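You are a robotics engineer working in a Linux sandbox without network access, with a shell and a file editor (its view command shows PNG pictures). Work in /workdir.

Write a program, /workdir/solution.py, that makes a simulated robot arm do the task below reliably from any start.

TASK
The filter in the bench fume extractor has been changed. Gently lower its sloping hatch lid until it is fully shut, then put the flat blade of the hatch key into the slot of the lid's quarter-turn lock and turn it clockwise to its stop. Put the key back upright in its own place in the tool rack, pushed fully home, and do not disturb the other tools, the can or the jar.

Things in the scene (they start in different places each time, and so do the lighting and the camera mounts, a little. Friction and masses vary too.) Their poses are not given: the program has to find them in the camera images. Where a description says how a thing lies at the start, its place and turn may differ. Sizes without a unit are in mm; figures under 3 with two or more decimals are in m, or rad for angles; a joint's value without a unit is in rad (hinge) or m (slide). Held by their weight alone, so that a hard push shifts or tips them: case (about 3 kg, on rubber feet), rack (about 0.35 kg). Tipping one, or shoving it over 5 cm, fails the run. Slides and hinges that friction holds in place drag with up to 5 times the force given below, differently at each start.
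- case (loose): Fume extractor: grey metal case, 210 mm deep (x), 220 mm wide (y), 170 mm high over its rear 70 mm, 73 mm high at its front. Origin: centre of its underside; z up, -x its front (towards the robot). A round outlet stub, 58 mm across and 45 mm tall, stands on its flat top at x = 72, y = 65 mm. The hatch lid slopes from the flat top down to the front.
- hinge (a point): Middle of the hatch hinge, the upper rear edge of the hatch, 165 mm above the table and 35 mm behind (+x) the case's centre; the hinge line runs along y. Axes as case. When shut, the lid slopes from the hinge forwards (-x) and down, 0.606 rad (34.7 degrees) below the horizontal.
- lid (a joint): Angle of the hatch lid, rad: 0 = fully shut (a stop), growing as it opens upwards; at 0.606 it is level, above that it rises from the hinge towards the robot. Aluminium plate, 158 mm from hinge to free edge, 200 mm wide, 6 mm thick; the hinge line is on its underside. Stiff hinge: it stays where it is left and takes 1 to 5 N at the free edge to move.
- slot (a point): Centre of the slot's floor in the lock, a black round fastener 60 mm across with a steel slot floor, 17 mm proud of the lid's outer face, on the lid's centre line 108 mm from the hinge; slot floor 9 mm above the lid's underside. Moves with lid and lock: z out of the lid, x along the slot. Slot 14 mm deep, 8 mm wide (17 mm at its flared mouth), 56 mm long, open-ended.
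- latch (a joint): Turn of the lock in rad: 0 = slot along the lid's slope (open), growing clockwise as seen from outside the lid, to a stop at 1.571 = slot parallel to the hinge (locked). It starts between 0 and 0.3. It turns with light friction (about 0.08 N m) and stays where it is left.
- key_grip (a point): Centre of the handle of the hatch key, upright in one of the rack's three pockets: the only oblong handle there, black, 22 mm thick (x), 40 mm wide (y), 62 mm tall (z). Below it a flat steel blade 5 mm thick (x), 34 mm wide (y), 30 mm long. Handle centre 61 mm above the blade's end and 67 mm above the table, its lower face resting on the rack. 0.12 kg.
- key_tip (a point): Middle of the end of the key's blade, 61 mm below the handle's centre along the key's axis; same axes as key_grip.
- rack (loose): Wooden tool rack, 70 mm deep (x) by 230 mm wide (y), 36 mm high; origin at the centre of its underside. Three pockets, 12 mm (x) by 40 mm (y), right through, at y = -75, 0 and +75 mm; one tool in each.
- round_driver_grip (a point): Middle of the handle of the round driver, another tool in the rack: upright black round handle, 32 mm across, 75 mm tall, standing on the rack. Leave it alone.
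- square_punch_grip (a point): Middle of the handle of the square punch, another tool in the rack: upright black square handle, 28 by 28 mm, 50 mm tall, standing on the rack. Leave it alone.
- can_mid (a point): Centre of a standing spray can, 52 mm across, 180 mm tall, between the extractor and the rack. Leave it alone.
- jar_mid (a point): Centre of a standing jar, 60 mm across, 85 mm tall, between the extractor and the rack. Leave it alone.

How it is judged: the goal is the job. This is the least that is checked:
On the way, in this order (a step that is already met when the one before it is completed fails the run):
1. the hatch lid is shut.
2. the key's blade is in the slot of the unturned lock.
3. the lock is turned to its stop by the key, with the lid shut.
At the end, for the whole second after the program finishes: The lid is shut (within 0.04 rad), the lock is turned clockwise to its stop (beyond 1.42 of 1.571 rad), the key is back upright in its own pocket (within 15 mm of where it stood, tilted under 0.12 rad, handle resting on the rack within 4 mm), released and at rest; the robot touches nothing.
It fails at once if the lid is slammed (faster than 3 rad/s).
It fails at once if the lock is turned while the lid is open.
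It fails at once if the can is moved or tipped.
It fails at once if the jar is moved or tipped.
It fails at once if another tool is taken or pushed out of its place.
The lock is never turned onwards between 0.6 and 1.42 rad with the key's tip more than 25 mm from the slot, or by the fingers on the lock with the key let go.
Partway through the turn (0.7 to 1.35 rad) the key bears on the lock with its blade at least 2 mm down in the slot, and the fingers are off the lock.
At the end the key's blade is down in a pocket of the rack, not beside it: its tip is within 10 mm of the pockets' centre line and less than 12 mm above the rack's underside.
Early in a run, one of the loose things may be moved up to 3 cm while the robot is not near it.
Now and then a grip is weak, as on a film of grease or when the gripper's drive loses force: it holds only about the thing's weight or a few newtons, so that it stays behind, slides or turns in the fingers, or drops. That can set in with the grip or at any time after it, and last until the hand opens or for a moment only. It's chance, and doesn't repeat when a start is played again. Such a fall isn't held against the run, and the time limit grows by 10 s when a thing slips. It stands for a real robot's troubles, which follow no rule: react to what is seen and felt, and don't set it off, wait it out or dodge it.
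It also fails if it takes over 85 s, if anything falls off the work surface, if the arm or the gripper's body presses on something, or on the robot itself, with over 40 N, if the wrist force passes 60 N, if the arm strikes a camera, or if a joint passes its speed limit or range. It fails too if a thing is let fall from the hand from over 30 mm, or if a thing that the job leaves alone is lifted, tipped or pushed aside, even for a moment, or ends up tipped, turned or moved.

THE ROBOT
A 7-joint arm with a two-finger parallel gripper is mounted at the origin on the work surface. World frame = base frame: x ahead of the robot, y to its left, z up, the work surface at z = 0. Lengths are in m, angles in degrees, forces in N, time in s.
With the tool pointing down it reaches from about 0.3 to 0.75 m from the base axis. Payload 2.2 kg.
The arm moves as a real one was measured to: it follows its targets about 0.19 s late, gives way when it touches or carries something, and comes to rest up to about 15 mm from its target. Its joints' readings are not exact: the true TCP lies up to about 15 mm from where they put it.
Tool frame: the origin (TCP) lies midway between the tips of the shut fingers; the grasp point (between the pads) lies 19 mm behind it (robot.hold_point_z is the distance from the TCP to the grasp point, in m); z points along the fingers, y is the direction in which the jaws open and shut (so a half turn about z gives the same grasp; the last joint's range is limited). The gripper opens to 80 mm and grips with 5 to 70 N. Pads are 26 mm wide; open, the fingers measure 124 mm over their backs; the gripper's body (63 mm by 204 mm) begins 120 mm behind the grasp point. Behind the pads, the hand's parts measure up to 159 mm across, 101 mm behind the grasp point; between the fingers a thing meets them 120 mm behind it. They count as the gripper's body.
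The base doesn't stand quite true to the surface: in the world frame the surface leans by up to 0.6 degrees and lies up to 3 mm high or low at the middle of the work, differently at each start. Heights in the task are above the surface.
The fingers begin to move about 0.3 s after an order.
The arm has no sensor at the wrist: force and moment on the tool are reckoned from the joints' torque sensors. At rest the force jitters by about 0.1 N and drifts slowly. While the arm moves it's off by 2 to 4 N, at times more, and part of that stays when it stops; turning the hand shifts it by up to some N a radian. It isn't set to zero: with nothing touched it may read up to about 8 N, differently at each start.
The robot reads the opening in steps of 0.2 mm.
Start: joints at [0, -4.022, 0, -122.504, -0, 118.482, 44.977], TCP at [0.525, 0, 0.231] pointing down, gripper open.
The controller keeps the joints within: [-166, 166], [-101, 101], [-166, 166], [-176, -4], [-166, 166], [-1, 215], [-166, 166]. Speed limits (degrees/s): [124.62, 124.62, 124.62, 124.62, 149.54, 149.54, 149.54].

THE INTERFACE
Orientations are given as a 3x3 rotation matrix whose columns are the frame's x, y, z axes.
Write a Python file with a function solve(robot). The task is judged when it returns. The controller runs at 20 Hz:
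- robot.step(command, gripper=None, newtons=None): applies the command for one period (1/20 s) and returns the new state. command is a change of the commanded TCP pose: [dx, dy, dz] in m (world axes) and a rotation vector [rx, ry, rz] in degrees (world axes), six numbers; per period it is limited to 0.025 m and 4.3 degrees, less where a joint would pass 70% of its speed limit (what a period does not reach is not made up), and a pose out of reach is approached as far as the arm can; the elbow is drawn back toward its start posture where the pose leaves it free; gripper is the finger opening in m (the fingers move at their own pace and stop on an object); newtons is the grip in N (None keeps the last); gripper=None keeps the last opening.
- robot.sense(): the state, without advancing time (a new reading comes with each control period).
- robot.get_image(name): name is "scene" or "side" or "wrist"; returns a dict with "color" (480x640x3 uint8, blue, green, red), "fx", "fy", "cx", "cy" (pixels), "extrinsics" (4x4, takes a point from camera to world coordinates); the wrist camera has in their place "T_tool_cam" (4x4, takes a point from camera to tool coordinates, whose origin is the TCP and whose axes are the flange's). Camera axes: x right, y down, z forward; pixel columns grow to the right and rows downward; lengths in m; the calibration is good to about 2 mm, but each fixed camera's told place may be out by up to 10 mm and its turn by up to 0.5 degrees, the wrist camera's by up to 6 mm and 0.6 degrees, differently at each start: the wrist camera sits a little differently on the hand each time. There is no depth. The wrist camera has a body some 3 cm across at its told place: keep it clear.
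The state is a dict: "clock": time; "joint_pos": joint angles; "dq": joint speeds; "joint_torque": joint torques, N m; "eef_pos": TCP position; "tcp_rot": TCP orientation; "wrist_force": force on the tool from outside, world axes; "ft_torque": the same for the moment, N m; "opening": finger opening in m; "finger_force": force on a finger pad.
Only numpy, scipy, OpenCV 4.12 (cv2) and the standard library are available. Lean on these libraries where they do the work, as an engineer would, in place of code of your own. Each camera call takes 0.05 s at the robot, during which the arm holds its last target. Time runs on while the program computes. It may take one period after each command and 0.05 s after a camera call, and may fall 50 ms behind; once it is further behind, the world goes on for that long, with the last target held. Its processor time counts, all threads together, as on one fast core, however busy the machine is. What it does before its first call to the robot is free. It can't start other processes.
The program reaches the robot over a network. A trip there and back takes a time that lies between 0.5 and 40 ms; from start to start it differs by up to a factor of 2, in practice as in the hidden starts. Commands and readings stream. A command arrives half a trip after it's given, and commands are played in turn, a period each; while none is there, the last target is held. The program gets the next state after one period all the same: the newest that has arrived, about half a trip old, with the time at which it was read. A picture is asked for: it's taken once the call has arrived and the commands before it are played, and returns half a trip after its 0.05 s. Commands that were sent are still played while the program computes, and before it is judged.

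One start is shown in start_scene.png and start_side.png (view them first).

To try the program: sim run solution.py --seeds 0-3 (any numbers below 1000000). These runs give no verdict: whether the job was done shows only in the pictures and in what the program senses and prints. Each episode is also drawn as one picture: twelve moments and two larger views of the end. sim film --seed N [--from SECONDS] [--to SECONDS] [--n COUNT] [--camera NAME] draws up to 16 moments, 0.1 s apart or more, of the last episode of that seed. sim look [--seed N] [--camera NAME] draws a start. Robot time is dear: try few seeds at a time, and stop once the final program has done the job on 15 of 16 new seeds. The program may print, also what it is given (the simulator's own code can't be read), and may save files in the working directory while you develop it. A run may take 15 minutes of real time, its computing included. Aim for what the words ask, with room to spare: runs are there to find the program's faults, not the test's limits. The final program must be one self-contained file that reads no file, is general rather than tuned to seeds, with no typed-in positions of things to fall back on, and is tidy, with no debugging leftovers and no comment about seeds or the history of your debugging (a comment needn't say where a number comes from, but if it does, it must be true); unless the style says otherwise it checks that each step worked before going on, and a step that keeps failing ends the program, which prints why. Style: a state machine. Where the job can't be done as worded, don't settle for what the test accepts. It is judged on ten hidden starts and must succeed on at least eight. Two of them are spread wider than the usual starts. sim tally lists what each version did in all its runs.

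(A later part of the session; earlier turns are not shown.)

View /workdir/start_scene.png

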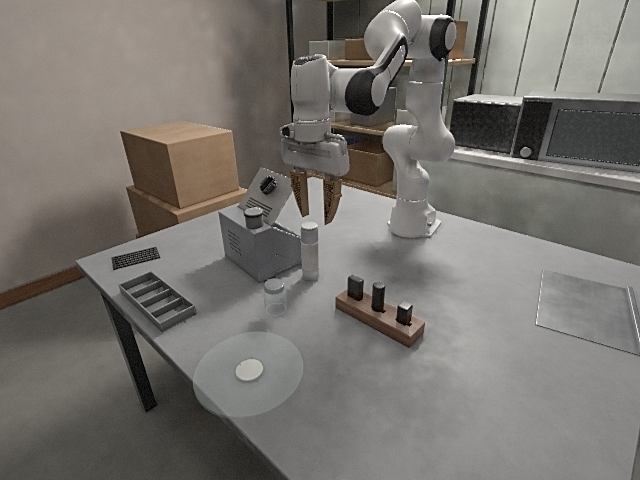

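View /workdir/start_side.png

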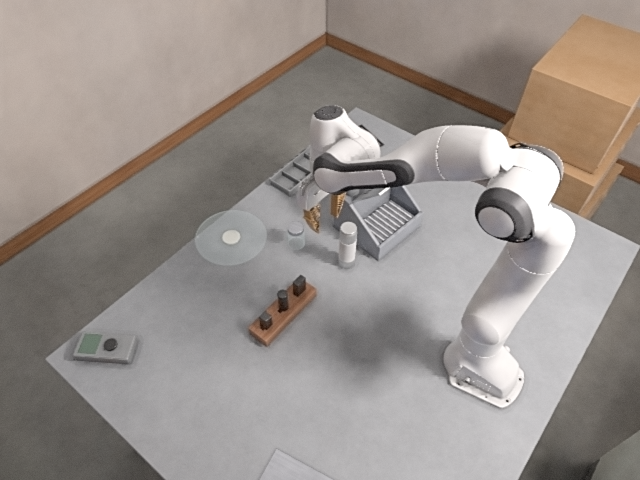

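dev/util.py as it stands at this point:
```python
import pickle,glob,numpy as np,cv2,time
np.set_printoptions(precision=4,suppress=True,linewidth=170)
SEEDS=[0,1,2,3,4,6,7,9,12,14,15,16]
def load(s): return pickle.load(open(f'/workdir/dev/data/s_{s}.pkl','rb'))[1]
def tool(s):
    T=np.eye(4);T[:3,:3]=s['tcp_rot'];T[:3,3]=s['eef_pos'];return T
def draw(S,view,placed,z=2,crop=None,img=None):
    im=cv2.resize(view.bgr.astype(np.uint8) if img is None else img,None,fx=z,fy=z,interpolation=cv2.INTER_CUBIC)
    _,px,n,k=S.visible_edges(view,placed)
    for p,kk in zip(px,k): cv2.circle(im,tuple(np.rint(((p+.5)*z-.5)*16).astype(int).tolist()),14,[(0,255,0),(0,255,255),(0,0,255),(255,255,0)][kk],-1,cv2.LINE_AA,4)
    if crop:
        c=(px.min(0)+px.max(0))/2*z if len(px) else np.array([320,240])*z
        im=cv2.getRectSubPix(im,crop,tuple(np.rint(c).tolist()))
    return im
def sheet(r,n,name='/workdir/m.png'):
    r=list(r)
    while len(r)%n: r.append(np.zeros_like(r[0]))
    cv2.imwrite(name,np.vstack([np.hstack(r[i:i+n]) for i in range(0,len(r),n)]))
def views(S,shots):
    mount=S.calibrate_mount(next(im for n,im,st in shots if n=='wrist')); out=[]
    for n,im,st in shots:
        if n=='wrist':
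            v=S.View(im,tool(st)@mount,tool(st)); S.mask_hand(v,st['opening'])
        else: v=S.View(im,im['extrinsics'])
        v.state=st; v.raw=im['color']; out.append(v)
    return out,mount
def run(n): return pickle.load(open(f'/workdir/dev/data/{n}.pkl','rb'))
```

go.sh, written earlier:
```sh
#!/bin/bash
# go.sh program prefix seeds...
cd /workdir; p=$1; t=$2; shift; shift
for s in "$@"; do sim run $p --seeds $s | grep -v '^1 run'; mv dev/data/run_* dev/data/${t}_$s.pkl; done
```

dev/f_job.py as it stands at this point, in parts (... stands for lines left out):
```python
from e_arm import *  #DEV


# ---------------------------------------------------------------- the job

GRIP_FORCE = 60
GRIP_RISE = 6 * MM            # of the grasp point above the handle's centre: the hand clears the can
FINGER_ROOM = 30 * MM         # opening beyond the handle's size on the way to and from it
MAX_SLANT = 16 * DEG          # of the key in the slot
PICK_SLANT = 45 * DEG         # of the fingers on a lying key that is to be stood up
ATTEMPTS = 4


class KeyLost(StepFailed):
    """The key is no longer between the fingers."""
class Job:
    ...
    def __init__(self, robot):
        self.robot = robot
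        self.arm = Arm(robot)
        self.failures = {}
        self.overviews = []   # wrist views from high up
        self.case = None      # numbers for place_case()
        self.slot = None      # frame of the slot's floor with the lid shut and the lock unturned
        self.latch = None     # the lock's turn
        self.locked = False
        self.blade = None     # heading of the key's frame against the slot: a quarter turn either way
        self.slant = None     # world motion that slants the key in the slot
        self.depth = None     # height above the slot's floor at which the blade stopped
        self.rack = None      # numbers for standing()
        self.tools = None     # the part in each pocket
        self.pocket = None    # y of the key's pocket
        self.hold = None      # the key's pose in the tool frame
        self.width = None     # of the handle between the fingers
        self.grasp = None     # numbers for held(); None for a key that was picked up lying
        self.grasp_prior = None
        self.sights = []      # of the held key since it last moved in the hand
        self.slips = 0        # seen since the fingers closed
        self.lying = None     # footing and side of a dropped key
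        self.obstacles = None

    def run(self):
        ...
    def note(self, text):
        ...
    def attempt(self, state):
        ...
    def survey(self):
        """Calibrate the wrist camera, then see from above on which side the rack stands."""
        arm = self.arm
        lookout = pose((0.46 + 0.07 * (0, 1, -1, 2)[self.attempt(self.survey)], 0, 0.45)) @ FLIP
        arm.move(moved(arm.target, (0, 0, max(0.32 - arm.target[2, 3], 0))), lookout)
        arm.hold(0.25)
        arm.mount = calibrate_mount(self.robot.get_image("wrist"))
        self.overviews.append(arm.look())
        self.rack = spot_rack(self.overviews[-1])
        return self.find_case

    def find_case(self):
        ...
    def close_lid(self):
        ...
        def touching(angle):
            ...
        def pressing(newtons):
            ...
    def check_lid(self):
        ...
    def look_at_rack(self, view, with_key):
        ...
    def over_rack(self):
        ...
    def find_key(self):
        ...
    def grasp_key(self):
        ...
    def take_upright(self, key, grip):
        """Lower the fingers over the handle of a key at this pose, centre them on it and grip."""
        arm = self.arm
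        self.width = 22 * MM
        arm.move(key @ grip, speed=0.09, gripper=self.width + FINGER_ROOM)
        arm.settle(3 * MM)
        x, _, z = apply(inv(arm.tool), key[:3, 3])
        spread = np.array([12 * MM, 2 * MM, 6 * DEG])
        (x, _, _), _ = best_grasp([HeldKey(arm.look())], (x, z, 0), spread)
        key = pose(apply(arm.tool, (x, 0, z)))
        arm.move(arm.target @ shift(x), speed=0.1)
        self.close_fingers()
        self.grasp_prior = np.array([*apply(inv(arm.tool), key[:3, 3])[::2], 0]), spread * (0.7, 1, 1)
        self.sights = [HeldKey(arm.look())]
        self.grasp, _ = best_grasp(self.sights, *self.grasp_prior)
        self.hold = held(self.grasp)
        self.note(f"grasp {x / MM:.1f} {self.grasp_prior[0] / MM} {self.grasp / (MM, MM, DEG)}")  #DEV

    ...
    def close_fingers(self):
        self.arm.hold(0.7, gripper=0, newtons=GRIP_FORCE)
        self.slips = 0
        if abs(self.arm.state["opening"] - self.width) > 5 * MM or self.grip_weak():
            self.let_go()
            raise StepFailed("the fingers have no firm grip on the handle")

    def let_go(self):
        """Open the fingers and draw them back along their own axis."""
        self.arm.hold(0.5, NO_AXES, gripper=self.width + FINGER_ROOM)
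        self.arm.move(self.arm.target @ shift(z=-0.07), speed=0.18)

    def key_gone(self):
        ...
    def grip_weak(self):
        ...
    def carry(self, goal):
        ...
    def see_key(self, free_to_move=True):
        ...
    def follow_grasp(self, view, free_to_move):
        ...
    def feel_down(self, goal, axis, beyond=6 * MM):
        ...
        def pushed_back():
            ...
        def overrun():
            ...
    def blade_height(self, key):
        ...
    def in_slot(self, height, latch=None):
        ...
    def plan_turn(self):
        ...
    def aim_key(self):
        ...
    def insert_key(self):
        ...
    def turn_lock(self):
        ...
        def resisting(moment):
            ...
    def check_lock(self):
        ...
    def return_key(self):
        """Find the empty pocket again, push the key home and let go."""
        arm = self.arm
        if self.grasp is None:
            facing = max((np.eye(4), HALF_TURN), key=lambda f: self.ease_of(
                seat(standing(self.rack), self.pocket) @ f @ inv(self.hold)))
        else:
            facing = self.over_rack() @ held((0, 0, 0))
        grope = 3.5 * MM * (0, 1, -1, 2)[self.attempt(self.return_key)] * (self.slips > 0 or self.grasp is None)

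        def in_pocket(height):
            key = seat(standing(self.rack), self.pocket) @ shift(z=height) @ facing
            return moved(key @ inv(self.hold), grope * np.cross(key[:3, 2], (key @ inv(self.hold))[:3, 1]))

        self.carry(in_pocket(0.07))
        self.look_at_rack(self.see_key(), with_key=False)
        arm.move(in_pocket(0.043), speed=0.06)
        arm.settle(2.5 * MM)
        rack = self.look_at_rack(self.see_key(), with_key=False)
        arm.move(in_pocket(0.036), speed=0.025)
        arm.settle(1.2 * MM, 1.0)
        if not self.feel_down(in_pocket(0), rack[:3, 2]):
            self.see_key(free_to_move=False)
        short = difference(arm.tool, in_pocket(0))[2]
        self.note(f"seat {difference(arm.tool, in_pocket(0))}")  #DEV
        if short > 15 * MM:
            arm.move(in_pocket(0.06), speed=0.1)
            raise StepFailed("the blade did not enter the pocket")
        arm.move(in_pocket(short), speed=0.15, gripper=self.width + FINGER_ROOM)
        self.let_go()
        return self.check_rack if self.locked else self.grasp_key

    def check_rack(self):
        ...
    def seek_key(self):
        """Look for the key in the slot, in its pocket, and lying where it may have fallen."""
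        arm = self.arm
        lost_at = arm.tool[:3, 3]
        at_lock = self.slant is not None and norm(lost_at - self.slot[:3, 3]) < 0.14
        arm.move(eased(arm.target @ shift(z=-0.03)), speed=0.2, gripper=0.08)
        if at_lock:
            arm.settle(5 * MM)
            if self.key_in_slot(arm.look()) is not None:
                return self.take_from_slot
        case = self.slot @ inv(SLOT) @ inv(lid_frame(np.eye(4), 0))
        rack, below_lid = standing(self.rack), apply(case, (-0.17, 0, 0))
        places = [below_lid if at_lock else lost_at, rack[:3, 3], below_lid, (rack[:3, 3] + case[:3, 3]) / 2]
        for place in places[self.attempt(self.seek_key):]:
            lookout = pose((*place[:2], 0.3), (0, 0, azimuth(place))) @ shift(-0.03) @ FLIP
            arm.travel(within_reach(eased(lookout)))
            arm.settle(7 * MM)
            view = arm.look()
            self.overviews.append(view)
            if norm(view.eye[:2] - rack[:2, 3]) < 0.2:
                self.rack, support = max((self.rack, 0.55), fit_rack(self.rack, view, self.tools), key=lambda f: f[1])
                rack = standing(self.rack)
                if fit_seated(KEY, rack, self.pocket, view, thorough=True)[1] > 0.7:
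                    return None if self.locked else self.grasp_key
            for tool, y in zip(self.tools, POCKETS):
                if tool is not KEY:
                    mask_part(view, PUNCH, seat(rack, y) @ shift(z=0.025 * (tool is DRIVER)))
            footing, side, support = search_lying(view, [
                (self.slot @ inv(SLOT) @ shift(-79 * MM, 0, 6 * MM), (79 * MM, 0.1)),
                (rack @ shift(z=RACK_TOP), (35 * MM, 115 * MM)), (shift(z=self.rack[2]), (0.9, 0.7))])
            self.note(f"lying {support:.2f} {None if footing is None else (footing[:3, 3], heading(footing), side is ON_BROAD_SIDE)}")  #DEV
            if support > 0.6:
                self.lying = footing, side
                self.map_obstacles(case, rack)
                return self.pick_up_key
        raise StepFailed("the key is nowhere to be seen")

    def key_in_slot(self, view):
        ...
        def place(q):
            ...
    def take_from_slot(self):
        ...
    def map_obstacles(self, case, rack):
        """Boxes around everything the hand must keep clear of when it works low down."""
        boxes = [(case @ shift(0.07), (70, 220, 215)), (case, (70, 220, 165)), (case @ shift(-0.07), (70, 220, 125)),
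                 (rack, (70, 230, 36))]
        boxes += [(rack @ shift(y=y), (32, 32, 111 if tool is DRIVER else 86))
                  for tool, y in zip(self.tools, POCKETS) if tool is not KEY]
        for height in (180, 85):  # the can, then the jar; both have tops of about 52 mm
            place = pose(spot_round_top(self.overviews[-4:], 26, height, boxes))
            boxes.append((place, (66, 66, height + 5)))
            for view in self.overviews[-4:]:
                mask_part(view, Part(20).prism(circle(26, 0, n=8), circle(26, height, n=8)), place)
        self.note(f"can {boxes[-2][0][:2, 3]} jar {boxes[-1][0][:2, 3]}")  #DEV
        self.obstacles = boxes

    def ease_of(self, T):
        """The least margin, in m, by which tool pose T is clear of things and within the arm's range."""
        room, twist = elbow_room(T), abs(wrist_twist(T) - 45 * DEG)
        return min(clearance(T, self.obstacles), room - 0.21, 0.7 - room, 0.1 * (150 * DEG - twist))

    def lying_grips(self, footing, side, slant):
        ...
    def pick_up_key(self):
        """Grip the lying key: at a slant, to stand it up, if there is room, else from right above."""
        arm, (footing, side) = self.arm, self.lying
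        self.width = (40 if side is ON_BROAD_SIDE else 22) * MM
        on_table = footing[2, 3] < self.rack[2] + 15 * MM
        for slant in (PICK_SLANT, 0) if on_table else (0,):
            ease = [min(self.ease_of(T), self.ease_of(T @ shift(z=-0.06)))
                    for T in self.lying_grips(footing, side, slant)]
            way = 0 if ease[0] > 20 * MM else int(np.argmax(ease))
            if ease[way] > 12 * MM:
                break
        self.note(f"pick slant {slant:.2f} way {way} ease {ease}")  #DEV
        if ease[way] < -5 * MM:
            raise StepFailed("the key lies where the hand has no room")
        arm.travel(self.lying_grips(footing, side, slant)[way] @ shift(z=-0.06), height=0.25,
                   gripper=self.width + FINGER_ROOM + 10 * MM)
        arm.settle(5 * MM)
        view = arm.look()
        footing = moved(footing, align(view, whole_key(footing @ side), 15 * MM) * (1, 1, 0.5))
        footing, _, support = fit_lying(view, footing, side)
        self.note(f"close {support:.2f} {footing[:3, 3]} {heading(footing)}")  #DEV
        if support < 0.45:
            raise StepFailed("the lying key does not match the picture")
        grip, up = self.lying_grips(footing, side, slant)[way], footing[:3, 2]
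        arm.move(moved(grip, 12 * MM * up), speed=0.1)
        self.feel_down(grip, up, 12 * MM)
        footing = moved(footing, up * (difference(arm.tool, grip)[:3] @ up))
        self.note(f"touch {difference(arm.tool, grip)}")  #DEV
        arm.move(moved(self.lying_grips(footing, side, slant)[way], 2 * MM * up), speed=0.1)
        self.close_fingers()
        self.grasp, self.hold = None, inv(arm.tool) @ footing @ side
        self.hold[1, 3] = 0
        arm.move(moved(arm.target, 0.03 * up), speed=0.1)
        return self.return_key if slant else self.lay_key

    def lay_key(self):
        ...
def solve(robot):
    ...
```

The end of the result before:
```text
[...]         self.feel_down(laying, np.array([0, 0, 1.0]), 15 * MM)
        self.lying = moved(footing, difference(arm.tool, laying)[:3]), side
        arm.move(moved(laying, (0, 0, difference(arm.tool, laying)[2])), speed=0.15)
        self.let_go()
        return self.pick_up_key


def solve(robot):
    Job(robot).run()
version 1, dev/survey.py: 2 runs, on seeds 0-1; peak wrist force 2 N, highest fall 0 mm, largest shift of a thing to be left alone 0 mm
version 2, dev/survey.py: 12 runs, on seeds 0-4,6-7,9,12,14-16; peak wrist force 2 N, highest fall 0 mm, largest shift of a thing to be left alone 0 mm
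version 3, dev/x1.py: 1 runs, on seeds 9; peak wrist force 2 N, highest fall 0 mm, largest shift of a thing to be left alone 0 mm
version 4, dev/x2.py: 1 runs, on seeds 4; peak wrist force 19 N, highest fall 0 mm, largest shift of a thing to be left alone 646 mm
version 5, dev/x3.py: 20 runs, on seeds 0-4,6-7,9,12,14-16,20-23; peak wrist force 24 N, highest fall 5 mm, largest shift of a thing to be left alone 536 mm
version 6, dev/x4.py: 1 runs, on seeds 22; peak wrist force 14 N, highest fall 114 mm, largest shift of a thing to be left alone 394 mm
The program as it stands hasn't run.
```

```bash
cd /workdir/dev; cat rec.py; ls data | tr '\n' ' '; sim --help 2>&1 | head -30; python3 - <<'E'
from util import *
log,shots,ex=run('f_22')
g=[s['eef_pos'] for t,T,s in log if t=='grasp_key']
g=np.array(g); p=g[g[:,2].argmin()]; print(p, np.linalg.norm(p-[0.314,-0.17,0.011]))
E
```

```bash
cd /workdir/dev; ./go.sh dev/x3.py n 22 | cut -c1-200; cd ..; sim tally | tail -4
```

```text
import pickle,time,traceback,numpy as np
class Rec:
    def __init__(s,r): s.r=r; s.log=[]; s.shots=[]; s.hold_point_z=r.hold_point_z; s.tag=''; s.arm=None
    def sense(s): return s.r.sense()
    def step(s,c,**k):
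        st=s.r.step(c,**k); s.log.append((s.tag,None if s.arm is None else s.arm.target,st)); return st
    def get_image(s,n):
        im=s.r.get_image(n); st=dict(s.r.sense()); st['tag']=s.tag; s.shots.append((n,im,st)); return im
    def save(s,extra=None): pickle.dump((s.log,s.shots,extra),open(f'/workdir/dev/data/run_{time.time():.3f}.pkl','wb'))
a_4.pkl b_0.pkl b_4.pkl c_1.pkl c_12.pkl c_3.pkl c_4.pkl c_7.pkl d_12.pkl d_14.pkl d_15.pkl d_16.pkl d_2.pkl d_6.pkl d_9.pkl e_14.pkl e_16.pkl e_20.pkl e_21.pkl e_22.pkl e_23.pkl f_22.pkl s_0.pkl s_1.pkl s_12.pkl s_14.pkl s_15.pkl s_16.pkl s_2.pkl s_3.pkl s_4.pkl s_6.pkl s_7.pkl s_9.pkl usage: sim [-h] {run,look,film,tally} ...

positional arguments:
  {run,look,film,tally}

options:
  -h, --help            show this help message and exit
[0.5291 0.1343 0.0577] 0.37558755747602385
```

```text
seed 22: ran (48.07 s, 1.76 s of it while the program computed)
  peaks (forces smoothed over 0.04 s; joint_speed as a share of its limit): {'wrist_N': 13.81, 'joint_speed': 0.42}
  printed:
      0.0 s  survey
      1.3 s  find_case
      5.4 s  case [ 0.464  -0.3236  0.0029 -0.0032  0.0099 -0.0377  1.412 ] 0.77
      5.4 s  close_lid
     12.0 s  check_lid
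     13.2 s  lid 0.013 latch 0.260 contact [-0.0224  0.0594 -0.003 ]
     13.2 s  find_key
     16.2 s  key in 1 margin 0.31 rack 0.92
     16.2 s  grasp_key
     17.9 s  rack [ 0.5285  0.1325  0.0052 -0.0007 -0.0001  0.2621] 0.92
     17.9 s  key 0.75
     20.3 s  grasp 2.6 [  1.3417 -14.5825   0.    ] [  1.6917 -15.0825   0.4286]
     21.3 s  held [  1.6917 -15.0825   0.4286] 2.16 [  8.2 -22.6   5.7] 2.58 0.01992 60
     21.3 s  aim_key
     21.3 s  slant 0 room 0.284
     25.6 s  held [  0.2917 -13.5825  -0.8571] 3.49 [  0.2 -13.6  -1.1] 3.77 0.01992 60
     27.4 s  held [  0.2917 -13.5825  -0.8571] 3.88 [  0.3 -13.6  -0.9] 3.82 0.01992 60
     27.4 s  q [ -17.7821  -24.1161  -29.3052 -159.9786   39.3095  161.6158  -21.6106]
     27.4 s  insert_key
     29.0 s  insert True 0.0009 [ 0.0018 -0.0002  0.005 ]
     29.4 s  turn_lock
     32.6 s  turned 1.725 [ -31.171   -16.0738  -11.7328 -156.6952   58.0734  160.5254   49.7014]
     33.8 s  check_lock
     35.1 s  held [  0.2917 -13.5825  -0.8571] 4.27 [ -0.2 -13.6  -0.9] 4.23 0.01992 60
     35.1 s  latch 1.580
     35.1 s  return_key
     40.2 s  held [  0.2917 -13.5825  -0.8571] 2.70 [  0.3 -13.6  -0.9] 2.68 0.01992 60
     40.2 s  rack [ 0.5293  0.1322  0.0054 -0.0005  0.0001  0.2634] 0.94
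     41.5 s  held [  0.2917 -13.5825  -0.8571] 2.51 [  0.3 -13.6  -0.9] 2.47 0.01992 60
     41.5 s  rack [ 0.5292  0.1331  0.0049 -0.0009 -0.0005  0.2648] 0.91
     44.3 s  seat [ 0.0002  0.0004 -0.0006  0.0015 -0.0029  0.0001]
     45.8 s  check_rack
     46.6 s  rack [ 0.5291  0.1324  0.0047 -0.0017 -0.0014  0.2631] 0.97
     46.6 s  seated 0.79 [ 0.0002  0.0006 -0.0001 -0.0054  0.0105 -0.0035]
     46.6 s  done: lid shut, lock turned, key back in its pocket
seed 22 drawn, picture: /workdir/pics/film_38_22.png
version 4, dev/x2.py: 1 runs, on seeds 4; peak wrist force 19 N, highest fall 0 mm, largest shift of a thing to be left alone 646 mm
version 5, dev/x3.py: 21 runs, on seeds 0-4,6-7,9,12,14-16,20-23; peak wrist force 24 N, highest fall 5 mm, largest shift of a thing to be left alone 536 mm
version 6, dev/x4.py: 1 runs, on seeds 22; peak wrist force 14 N, highest fall 114 mm, largest shift of a thing to be left alone 394 mm
The program as it stands hasn't run.
```

```bash
cd /workdir/dev; cat > t15.py <<'E'
import f_job as S
from f_job import *
from util import *
log,shots,ex=run('f_22')
V,mount=views(S,shots)
print([(i,v.state['tag']) for i,v in enumerate(V)])
class R:
    def sense(s): return log[0][2]
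j=Job(R()); j.rack=np.array([0.5285,0.1325,0.0052,0,0,0.2621]); j.tools=[None]*3
rack=standing(j.rack); case=standing([0.464,-0.3236,0.0029,0,0,-0.0377])
fk=[v for v in V if v.state['tag']=='find_key'][0]
j.tools,_=identify_tools(fk,rack)
sk=[v for v in V if v.state['tag']=='seek_key']
j.overviews=[V[1],V[2],fk,sk[0]]
j.map_obstacles(case,rack)
for v in sk[:3]:
    f,side,sup=search_lying(v,[(shift(z=0.005),(0.9,0.7))]); print(f[:3,3],heading(f),sup)
    if sup>0.7: break
for slant in (PICK_SLANT,0):
  for T in j.lying_grips(f,side,slant):
    print(slant,[round(clearance(T,[b]),3) for b in j.obstacles],elbow_room(T),elbow_room(T@shift(z=-0.06)),wrist_twist(T)/DEG)
sheet([v.raw for v in j.overviews],2)
E
python3 t15.py
```

View /workdir/m.png

```text
[(0, 'survey'), (1, 'survey'), (2, 'find_case'), (3, 'find_case'), (4, 'find_case'), (5, 'find_case'), (6, 'find_case'), (7, 'check_lid'), (8, 'find_key'), (9, 'grasp_key'), (10, 'grasp_key'), (11, 'grasp_key'), (12, 'grasp_key'), (13, 'seek_key'), (14, 'seek_key'), (15, 'seek_key'), (16, 'seek_key')]
  0.1 s  can [ 0.404 -0.104] jar [ 0.608 -0.108]
[0.5414 0.0885 0.0057] 1.1579074554916753 0.6547619047619048
[0.5453 0.0901 0.0041] 1.1352864517888694 0.6615384615384615
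[0.5491 0.0879 0.0064] 0.9368861963702736 0.7058823529411765
0.7853981633974483 [np.float64(0.083), np.float64(0.074), np.float64(0.097), np.float64(-0.009), np.float64(-0.015), np.float64(0.083), np.float64(-0.027), np.float64(0.029)] 0.36451907622186647 0.3359597122995633 224.15288681722902
0.7853981633974483 [np.float64(0.083), np.float64(0.074), np.float64(0.097), np.float64(-0.009), np.float64(-0.015), np.float64(0.083), np.float64(-0.027), np.float64(0.029)] 0.36451907622186636 0.3359597122995631 44.15288681722904
0 [np.float64(0.22), np.float64(0.221), np.float64(0.236), np.float64(-0.005), np.float64(-0.001), np.float64(0.044), np.float64(0.098), np.float64(0.112)] 0.4682836857219942 0.47025547857580396 224.5835393423524
0 [np.float64(0.229), np.float64(0.244), np.float64(0.279), np.float64(-0.005), np.float64(-0.001), np.float64(0.044), np.float64(0.15), np.float64(0.112)] 0.4682836857219942 0.47025547857580396 44.58353934235239
```

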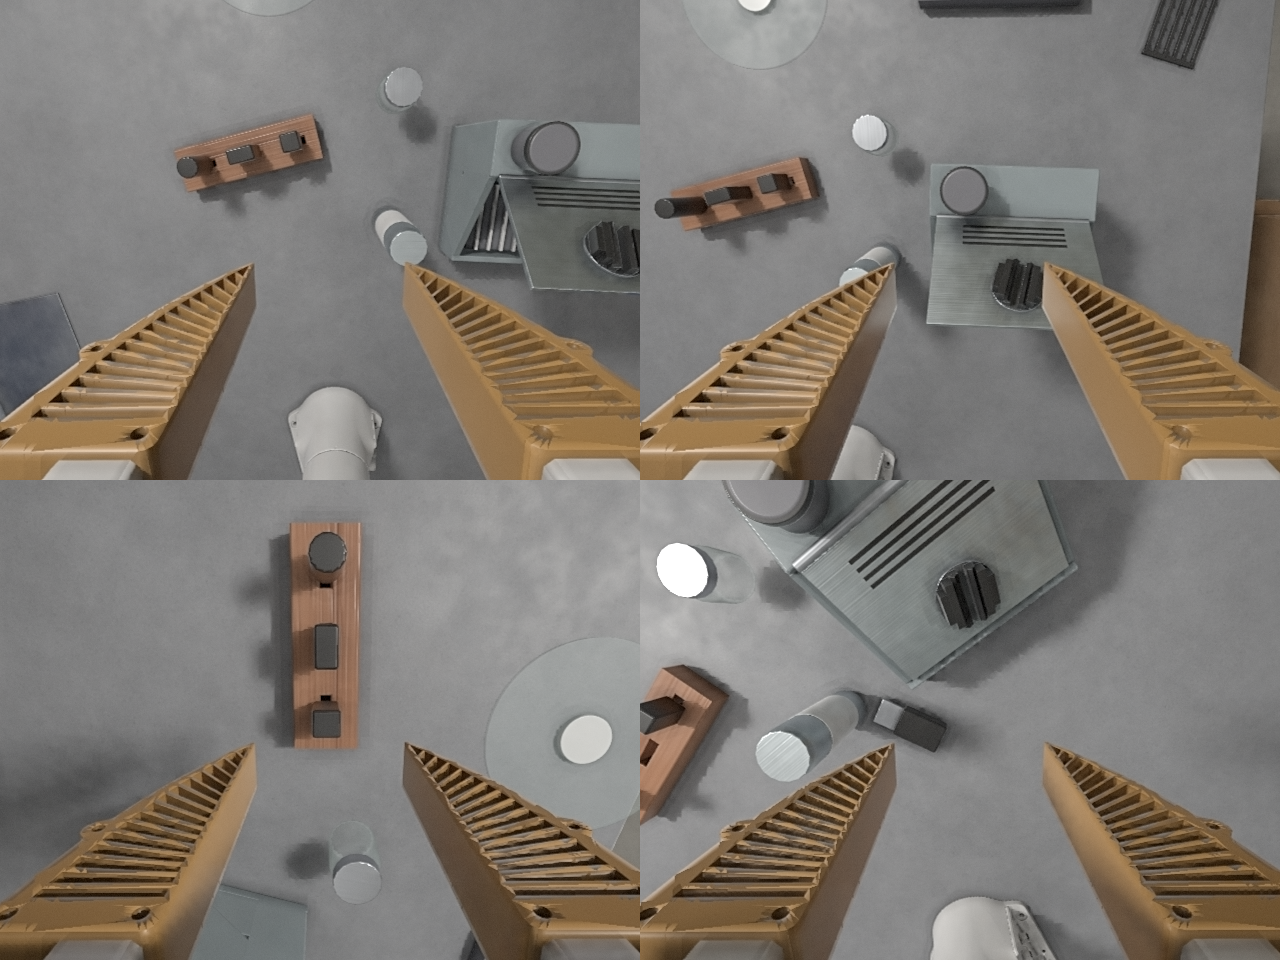

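```bash
cd /workdir/dev; python3 - <<'E'
s=open('t15.py').read()
s=s.replace("    f,side,sup=","    for tl,y in zip(j.tools,POCKETS): mask_part(v,PUNCH,seat(rack,y)@shift(z=0.025*(tl is DRIVER)))\n    f,side,sup=").replace("round(clearance(T,[b]),3)","float(round(clearance(T,[b]),3))")
open('t15.py','w').write(s)
E
python3 t15.py
```

```text
[(0, 'survey'), (1, 'survey'), (2, 'find_case'), (3, 'find_case'), (4, 'find_case'), (5, 'find_case'), (6, 'find_case'), (7, 'check_lid'), (8, 'find_key'), (9, 'grasp_key'), (10, 'grasp_key'), (11, 'grasp_key'), (12, 'grasp_key'), (13, 'seek_key'), (14, 'seek_key'), (15, 'seek_key'), (16, 'seek_key')]
  0.1 s  can [ 0.404 -0.104] jar [ 0.608 -0.108]
[ 0.314  -0.1702  0.0036] 0.47072354515049397 0.773972602739726
0.7853981633974483 [0.182, 0.112, 0.042, 0.283, 0.309, 0.389, 0.082, 0.263] 0.2251851360049162 0.21649896605077656 -125.35673892935466
0.7853981633974483 [0.182, 0.112, 0.042, 0.283, 0.309, 0.389, 0.082, 0.263] 0.2251851360049163 0.21649896605077656 54.643261070645316
0 [0.12, 0.05, 0.0, 0.256, 0.27, 0.331, 0.033, 0.224] 0.2697312640164111 0.2725205240440956 -124.57173578242798
0 [0.12, 0.05, 0.0, 0.232, 0.233, 0.327, -0.019, 0.196] 0.2697312640164111 0.2725205240440956 55.42826421757199
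```

```bash
cd /workdir/dev; python3 - <<'E'
s=open('f_job.py').read()
s=s.replace("""                self.map_obstacles(case, rack)
""","""                self.obstacles = self.obstacles or self.map_obstacles(case, rack)
""")
s=s.replace("self.overviews[-4:]","self.overviews").replace("        self.obstacles = boxes\n","        return boxes\n")
s=s.replace("""        return min(clearance(T, self.obstacles), room - 0.21, 0.7 - room, 0.1 * (150 * DEG - twist))""",
"""        return min(clearance(T, self.obstacles), 3 * (room - 0.21), 0.7 - room, 0.2 * (155 * DEG - twist))""")
old=s[s.index("        for slant in (PICK_SLANT, 0) if on_table"):s.index("        arm.travel(self.lying_grips(footing, side, slant)[way] @ shift(z=-0.06)")]
s=s.replace(old,'''        options = [(min(self.ease_of(T), self.ease_of(T @ shift(z=-0.06)), 12 * MM), slant, way)
                   for slant in ((PICK_SLANT, 0) if on_table else (0,))
                   for way, T in enumerate(self.lying_grips(footing, side, slant))]
        ease, slant, way = max(options, key=lambda option: option[0])
        self.note(f"pick slant {slant:.2f} way {way} ease {ease}")  #DEV
        if ease < -5 * MM:
            raise StepFailed("the key lies where the hand has no room")
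''')
s=s.replace("""        self.arm.hold(0.5, NO_AXES, gripper=self.width + FINGER_ROOM)""","""        self.arm.hold(0.5, NO_AXES, gripper=self.loose())""")
s=s.replace("speed=0.15, gripper=self.width + FINGER_ROOM)","speed=0.15, gripper=self.loose())")
s=s.replace("speed=0.09, gripper=self.width + FINGER_ROOM)","speed=0.09, gripper=self.loose())")
s=s.replace("gripper=self.width + FINGER_ROOM + 10 * MM)","gripper=self.width + 36 * MM)")
s=s.replace("FINGER_ROOM = 30 * MM         # opening beyond the handle's size on the way to and from it\n","")
s=s.replace('''    def let_go(self):''','''    def loose(self):
        """An opening that frees the handle and keeps the fingers off the neighbouring tools."""
        return max(52 * MM, self.width + 16 * MM)

    def let_go(self):''')
open('f_job.py','w').write(s)
E
echo "('aim_key',1.3,'open',10)" > plan.txt; ./go.sh dev/x4.py f 22 | tail -n +16 | cut -c1-200
```

```text
     21.4 s  held [  1.6972 -15.1103   0.4286] 2.19 [  0.2 -13.6  -1.1] 2.35 0.01992 60
     21.4 s  aim_key
     21.4 s  slant 0 room 0.284
     23.7 s  aim_key failed: the key has left the fingers
     23.7 s  seek_key
     25.9 s  lying 0.69 (array([ 0.3635, -0.1535,  0.0011]), np.float64(-0.6591779687620017), True)
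     25.9 s  can [ 0.404 -0.104] jar [ 0.608 -0.108]
     25.9 s  pick_up_key
     25.9 s  pick slant 0.00 way 0 ease -0.036000000000000004
     25.9 s  pick_up_key failed: the key lies where the hand has no room
     25.9 s  seek_key
     28.4 s  lying 0.75 (array([ 0.3646, -0.1522,  0.0018]), np.float64(-0.6727159605124993), True)
     28.4 s  pick_up_key
     28.4 s  pick slant 0.00 way 0 ease -0.036000000000000004
     28.4 s  pick_up_key failed: the key lies where the hand has no room
     28.4 s  seek_key
     30.3 s  lying 0.84 (array([ 0.3638, -0.1529,  0.0024]), np.float64(-0.6419041590033778), True)
     30.3 s  pick_up_key
     30.3 s  pick slant 0.00 way 0 ease -0.036000000000000004
     30.3 s  pick_up_key failed: the key lies where the hand has no room
     30.3 s  seek_key
     32.4 s  lying 0.81 (array([ 0.3648, -0.152 ,  0.0029]), np.float64(-0.6549831810945917), True)
     32.4 s  pick_up_key
     32.4 s  pick slant 0.00 way 0 ease -0.036000000000000004
     32.4 s  pick_up_key failed: the key lies where the hand has no room
     32.4 s  giving up: pick_up_key keeps failing (the key lies where the hand has no room)
seed 22 drawn, picture: /workdir/pics/film_39_22.png
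```

```bash
cd /workdir/dev; python3 - <<'E'
import f_job as S
from util import *
log,shots,ex=run('f_22')
V,mount=views(S,shots)
sheet([v.raw for v in V if v.state['tag']=='seek_key'][:4],2)
E
```

View /workdir/m.png

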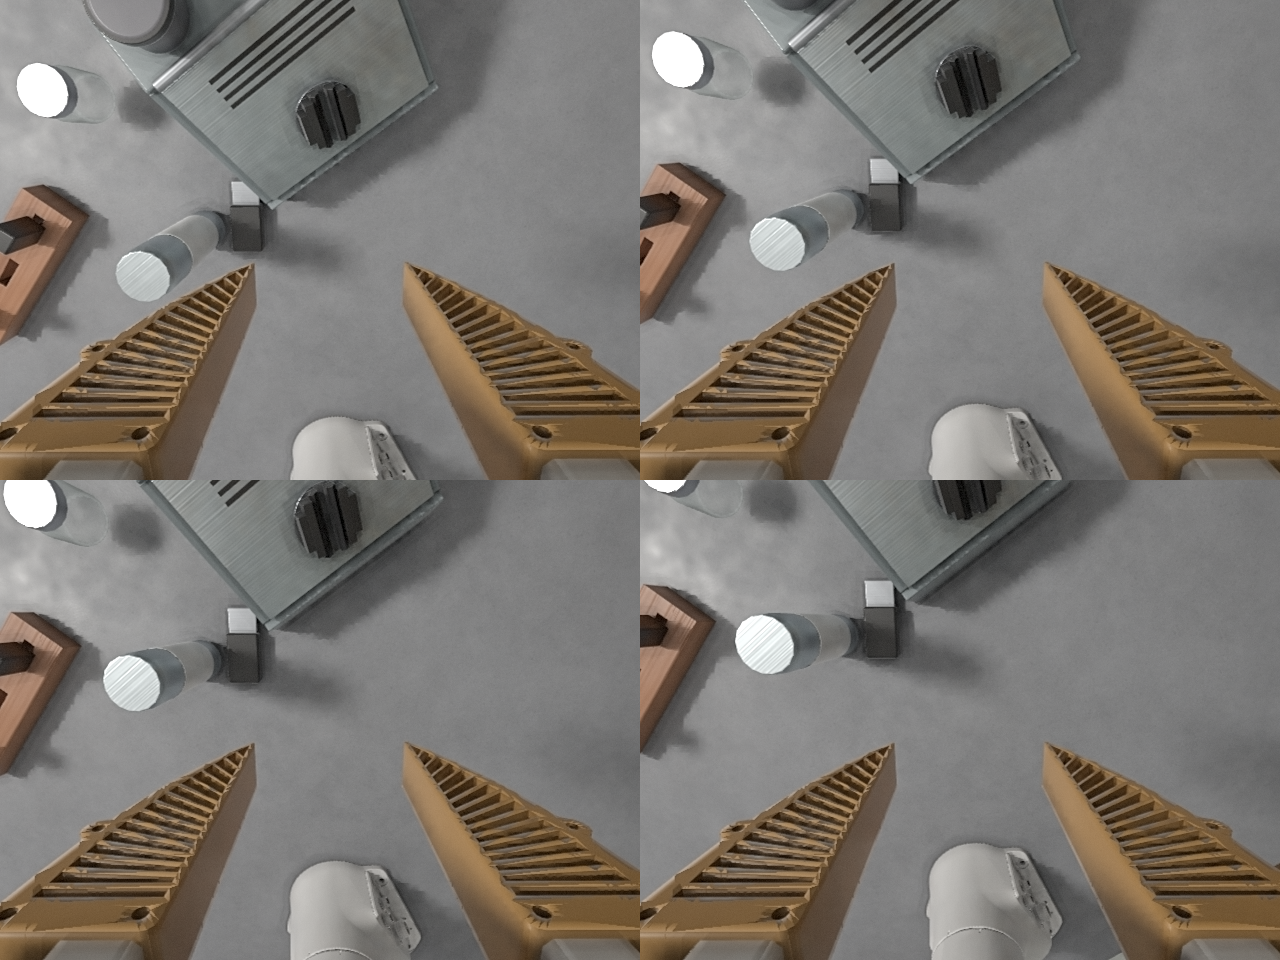

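```bash
cd /workdir/dev; echo "('aim_key',3.2,'open',10)" > plan.txt; ./go.sh dev/x4.py f 21 | tail -n +5 | cut -c1-200
```

```text
      1.3 s  find_case
      4.9 s  case [ 0.5343  0.2676  0.0085 -0.0103 -0.0015 -0.1456  1.6006] 0.81
      4.9 s  close_lid
     11.6 s  check_lid
     12.8 s  lid -0.002 latch 0.185 contact [-0.0222 -0.0742 -0.003 ]
     12.8 s  find_key
     16.9 s  key in 1 margin 0.35 rack 0.90
     16.9 s  grasp_key
     18.7 s  rack [ 0.5594 -0.2737  0.0098 -0.0064  0.0026 -0.5261] 0.88
     18.7 s  key 0.84
     21.1 s  grasp 3.3 [  0.0395 -14.5811   0.    ] [  0.0395 -15.0811   1.7143]
     22.1 s  held [ -1.0105 -15.0811  -2.1429] 1.85 [  5.5 -21.1   6.2] 2.04 0.01992 60
     22.1 s  aim_key
     22.1 s  slant 0 room 0.339
     27.4 s  aim_key failed: the key has left the fingers
     27.4 s  seek_key
     28.5 s  in slot 0.55 [-0.0002  0.0075  0.     -0.0185  0.0664  0.0209]
     32.2 s  lying 0.63 (array([0.3221, 0.3672, 0.009 ]), np.float64(0.17686921682308188), True)
     32.2 s  can [ 0.656 -0.068] jar [ 0.516 -0.044]
     32.2 s  pick_up_key
     32.2 s  pick slant 0.79 way 0 ease 0.012
     37.1 s  close 0.90 [0.3285 0.3836 0.0067] 0.17719898202654838
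     39.1 s  touch [ 0.0005  0.0013 -0.0036  0.0042 -0.0102  0.0022]
     41.4 s  pick_up_key failed: the fingers have no firm grip on the handle
     41.4 s  seek_key
     45.5 s  lying 0.86 (array([0.3219, 0.3712, 0.0103]), np.float64(0.14502522995508946), True)
     45.5 s  pick_up_key
     45.5 s  pick slant 0.79 way 0 ease 0.012
     49.7 s  close 0.95 [0.3277 0.3839 0.0072] 0.1740045822231627
     51.8 s  touch [ 0.0007  0.0006 -0.0042  0.0053  0.004   0.0028]
     54.0 s  pick_up_key failed: the fingers have no firm grip on the handle
     54.0 s  seek_key
     58.1 s  lying 0.86 (array([0.3211, 0.375 , 0.0101]), np.float64(0.148415969189996), True)
     58.1 s  pick_up_key
     58.1 s  pick slant 0.79 way 0 ease 0.012
     62.3 s  close 0.95 [0.3268 0.3878 0.0071] 0.17342390497280008
     64.4 s  touch [ 0.0008  0.0006 -0.0039  0.0046  0.0037  0.0026]
     66.6 s  pick_up_key failed: the fingers have no firm grip on the handle
     66.6 s  seek_key
     70.7 s  lying 0.85 (array([0.3204, 0.3791, 0.0105]), np.float64(0.14469817328752554), True)
     70.7 s  pick_up_key
     70.7 s  pick slant 0.79 way 0 ease 0.012
     75.0 s  close 0.94 [0.3258 0.3917 0.0072] 0.1744972538726768
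     77.0 s  touch [ 0.0008  0.0005 -0.0039  0.0037  0.004   0.0022]
     79.3 s  pick_up_key failed: the fingers have no firm grip on the handle
     79.3 s  giving up: pick_up_key keeps failing (the fingers have no firm grip on the handle)
seed 21 drawn, picture: /workdir/pics/film_40_21.png
```

```bash
cd /workdir/dev; python3 - <<'E'
import f_job as S
from util import *
log,shots,ex=run('f_21')
for t,T,s in log:
    if 38.5<s['clock']<40.6: print(round(s['clock'],2),s['eef_pos'],s['opening'],round(s['finger_force'],1),s['wrist_force'])
V,mount=views(S,shots)
sheet([v.raw for v in V if v.state['tag'] in('seek_key','pick_up_key')][:4],2)
E
```

View /workdir/m.png

```text
38.55 [0.3335 0.3863 0.0215] 0.07608000000000001 0.0 [-1.6071  0.4277  0.8727]
38.6 [0.3334 0.3863 0.0204] 0.07608000000000001 0.0 [-1.0806  0.2806  0.4194]
38.65 [0.3334 0.3861 0.0192] 0.07608000000000001 0.0 [-1.4894 -0.1841 -0.0423]
38.7 [0.3334 0.3858 0.0178] 0.07608000000000001 0.0 [-1.6655 -0.3681  0.3866]
38.75 [0.3335 0.3856 0.0165] 0.07608000000000001 0.0 [-1.0104 -0.2384  0.5767]
38.8 [0.3336 0.3853 0.0151] 0.07608000000000001 0.0 [-1.5918  0.0011  0.7301]
38.85 [0.3338 0.385  0.0137] 0.07608000000000001 0.5 [-1.029   0.4455  1.7507]
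38.9 [0.3341 0.3853 0.0128] 0.07608000000000001 1.9 [-2.0062 -0.1701  3.6991]
38.95 [0.3345 0.3856 0.0126] 0.07608000000000001 2.5 [-3.2178 -1.7669  4.9692]
39.0 [0.3347 0.3858 0.0127] 0.07608000000000001 2.4 [-3.6386 -1.0736  4.9873]
39.05 [0.3349 0.3859 0.0126] 0.07608000000000001 2.6 [-3.7689 -1.3103  4.9355]
39.1 [0.3349 0.386  0.0125] 0.07608000000000001 3.1 [-3.5845 -1.9286  6.308 ]
39.15 [0.3349 0.3861 0.0123] 0.07608000000000001 3.7 [-4.4323 -3.0618  7.745 ]
39.2 [0.3349 0.3861 0.0122] 0.07608000000000001 4.2 [-4.233  -3.549   8.9466]
39.25 [0.335  0.3862 0.0121] 0.07608000000000001 4.5 [-4.7215 -3.9111  9.808 ]
39.3 [0.335  0.3862 0.012 ] 0.07608000000000001 4.7 [-5.1359 -3.8464  9.888 ]
39.35 [0.335  0.3861 0.0121] 0.07608000000000001 4.6 [-5.271  -3.9861  9.6131]
39.4 [0.3351 0.3861 0.0121] 0.07608000000000001 4.6 [-5.3987 -4.2302  9.2899]
39.45 [0.3351 0.3861 0.0121] 0.07608000000000001 4.5 [-5.6434 -3.8461  8.994 ]
39.5 [0.3351 0.3861 0.0121] 0.07608000000000001 4.4 [-5.5606 -3.5955  8.215 ]
39.55 [0.3352 0.3862 0.0122] 0.07608000000000001 4.2 [-5.5465 -3.6089  8.2564]
39.6 [0.3354 0.3862 0.0123] 0.07608000000000001 3.8 [-5.8061 -2.0356  7.0729]
39.65 [0.3357 0.3863 0.0125] 0.07608000000000001 3.3 [-5.2114 -1.6824  6.3811]
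39.7 [0.336  0.3864 0.0126] 0.07608000000000001 2.9 [-5.0252 -0.7133  5.8674]
39.75 [0.3363 0.3864 0.0128] 0.07608000000000001 2.5 [-4.6249  0.1289  6.1166]
39.8 [0.3367 0.3864 0.0129] 0.07608000000000001 2.2 [-4.4619  0.9996  5.3043]
39.85 [0.3368 0.3864 0.0129] 0.07608000000000001 2.3 [-4.0112  0.8382  5.0268]
39.9 [0.337  0.3862 0.0128] 0.07392 2.3 [-2.9801  0.1011  4.0558]
39.95 [0.338  0.3855 0.0129] 0.06984 2.1 [-2.7036 -0.8858  4.2461]
40.0 [0.3389 0.3848 0.0128] 0.06528 2.2 [-2.1513 -1.7122  4.4954]
40.05 [0.3398 0.3841 0.0127] 0.06024 2.4 [-2.427  -2.0246  4.0996]
40.1 [0.3405 0.3836 0.0126] 0.05544 2.5 [-2.7711 -1.4815  4.1538]
40.15 [0.341  0.3835 0.0126] 0.0504 2.5 [-2.9374 -1.1131  5.4887]
40.2 [0.3412 0.3836 0.0126] 0.045360000000000004 2.5 [-1.5126 -1.461   5.187 ]
40.25 [0.3412 0.3839 0.0126] 0.04032 2.6 [-2.0404 -1.5722  5.6407]
40.3 [0.341  0.3842 0.0126] 0.03768 61.4 [-1.3465 -1.9319  5.098 ]
40.35 [0.3409 0.3843 0.0126] 0.03768 61.5 [-0.7943 -2.1306  4.1141]
40.4 [0.3408 0.3844 0.0126] 0.03768 61.5 [-0.9772 -1.4967  4.3368]
40.45 [0.3408 0.3844 0.0126] 0.03768 61.5 [-1.1454 -1.2927  4.601 ]
40.5 [0.3408 0.3843 0.0126] 0.03768 61.5 [-1.3739 -1.2832  4.9538]
40.55 [0.3408 0.3844 0.0126] 0.03768 61.5 [-1.2206 -1.2929  4.7065]
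```

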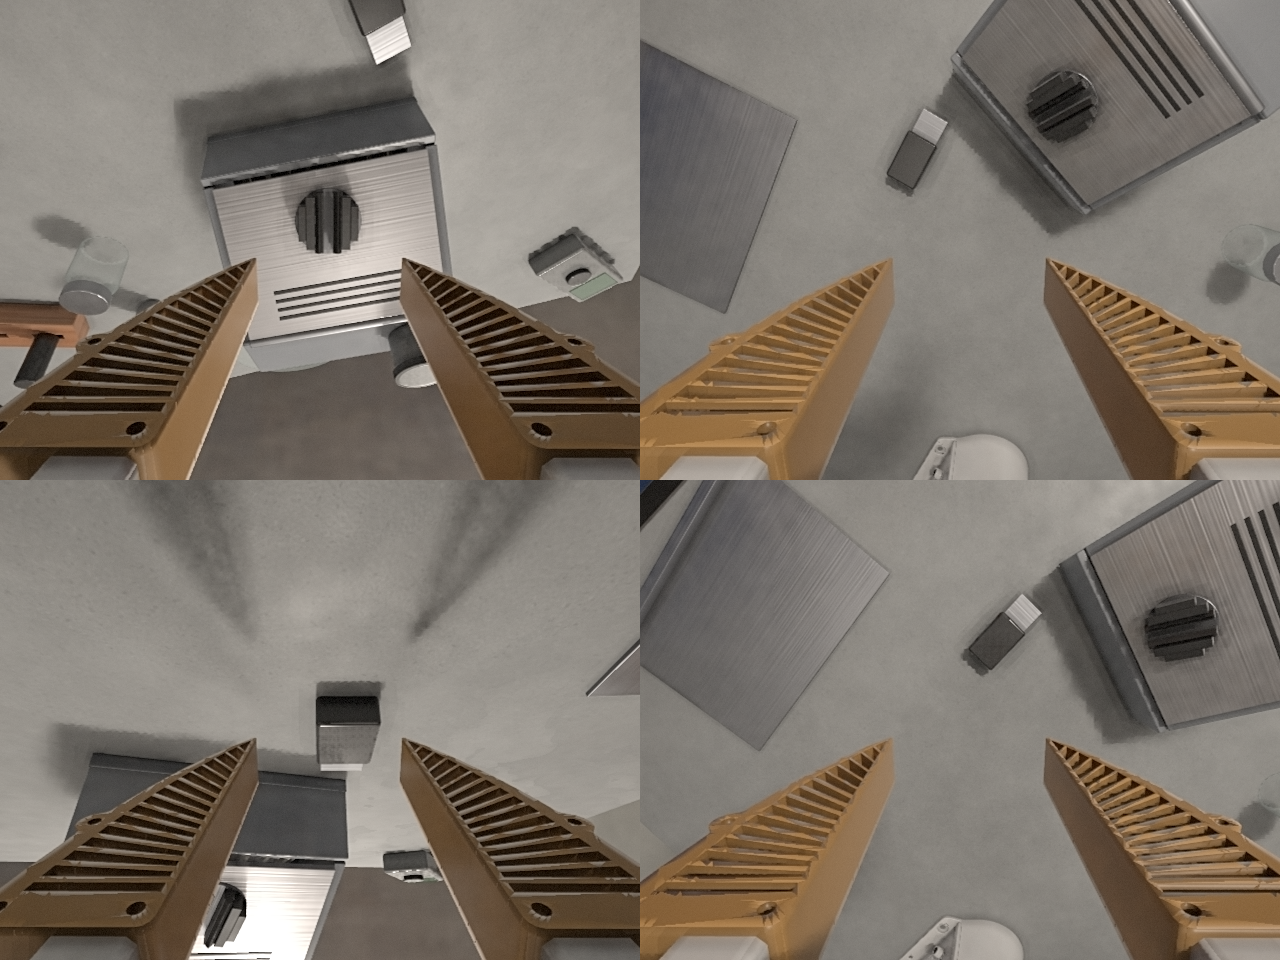

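```bash
cd /workdir/dev; python3 - <<'E'
s=open('f_job.py').read()
s=s.replace('''        self.arm.hold(0.7, gripper=0, newtons=GRIP_FORCE)
        self.slips = 0
''','''        self.arm.hold(0.65, gripper=0, newtons=GRIP_FORCE)
        for _ in range(12):
            if self.grip_weak():
                self.arm.hold(PERIOD)
        self.arm.hold(PERIOD)
        self.slips = 0
''')
open('f_job.py','w').write(s)
E
echo "('aim_key',3.2,'open',10)" > plan.txt; ./go.sh dev/x4.py f 21 | tail -n +17 | cut -c1-200
```

```text
     22.0 s  aim_key
     22.0 s  slant 0 room 0.338
     27.3 s  aim_key failed: the key has left the fingers
     27.3 s  seek_key
     28.4 s  in slot 0.56 [-0.0001  0.0073  0.     -0.0086  0.0653  0.0135]
     32.1 s  lying 0.98 (array([0.3226, 0.369 , 0.009 ]), np.float64(-0.08996417095171533), True)
     32.1 s  can [ 0.656 -0.068] jar [ 0.516 -0.044]
     32.1 s  pick_up_key
     32.1 s  pick slant 0.79 way 0 ease 0.012
     36.6 s  close 0.90 [0.3208 0.3844 0.007 ] -0.09572448736995284
     38.6 s  touch [ 0.0006  0.0013 -0.0034  0.0027 -0.0071  0.0022]
     40.4 s  return_key
     46.2 s  rack [ 0.5598 -0.2693  0.0103 -0.0033 -0.002  -0.5168] 0.90
     47.5 s  rack [ 0.5596 -0.2718  0.0067 -0.0033 -0.0042 -0.5221] 0.94
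     49.7 s  seat [-0.0004 -0.0034  0.0258 -0.0054 -0.0021  0.0001]
     50.4 s  return_key failed: the blade did not enter the pocket
     50.4 s  return_key
     51.3 s  rack [ 0.5596 -0.2709  0.0089 -0.0039 -0.0031 -0.5191] 0.94
     53.0 s  rack [ 0.5594 -0.27    0.0104 -0.0043 -0.0014 -0.5202] 0.74
     56.0 s  seat [-0.0006  0.0007 -0.0079  0.001   0.0021  0.0027]
     57.4 s  grasp_key
     61.3 s  rack [ 0.5614 -0.275   0.0078 -0.0035  0.0006 -0.531 ] 0.92
     61.3 s  key 0.85
     64.4 s  grasp 2.1 [  0.8228 -11.3541   0.    ] [  0.8228 -11.3541   0.4286]
     65.4 s  held [ -0.2272 -12.3541  -1.7143] 2.04 [  4.3 -14.4   9.4] 2.57 0.01992 60
     65.4 s  aim_key
     65.4 s  slant 0 room 0.336
     69.5 s  held [ -0.2272 -12.3541  -1.7143] 1.74 [  0.8 -13.9  -2.5] 1.74 0.01992 60
     71.9 s  held [ -0.2272 -12.3541  -1.7143] 2.28 [ -0.2 -12.4  -1.7] 2.24 0.01992 60
     71.9 s  q [  15.1326  -14.0055   27.62   -148.8241  -43.4664  151.6185  -37.9808]
     71.9 s  insert_key
     73.4 s  insert True 0.0015 [ 0.0005 -0.0015  0.0055]
     73.8 s  turn_lock
     77.2 s  turned 1.732 [  26.2614   -9.4378   14.0062 -148.5968  -58.8927  153.0639   62.1744]
     78.5 s  check_lock
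     79.8 s  held [ -0.5772 -11.8541  -1.7143] 3.49 [ -1.2 -10.9  -1.7] 3.49 0.01992 60
     79.8 s  latch 1.580
     79.8 s  return_key
     83.9 s  held [ -0.5772 -11.8541  -1.7143] 1.64 [ 10.  -24.    9.1] 1.73 0.01992 60
     83.9 s  rack [ 0.5599 -0.2744  0.0098 -0.0036  0.0007 -0.5295] 0.94
seed 21 drawn, picture: /workdir/pics/film_41_21.png
```

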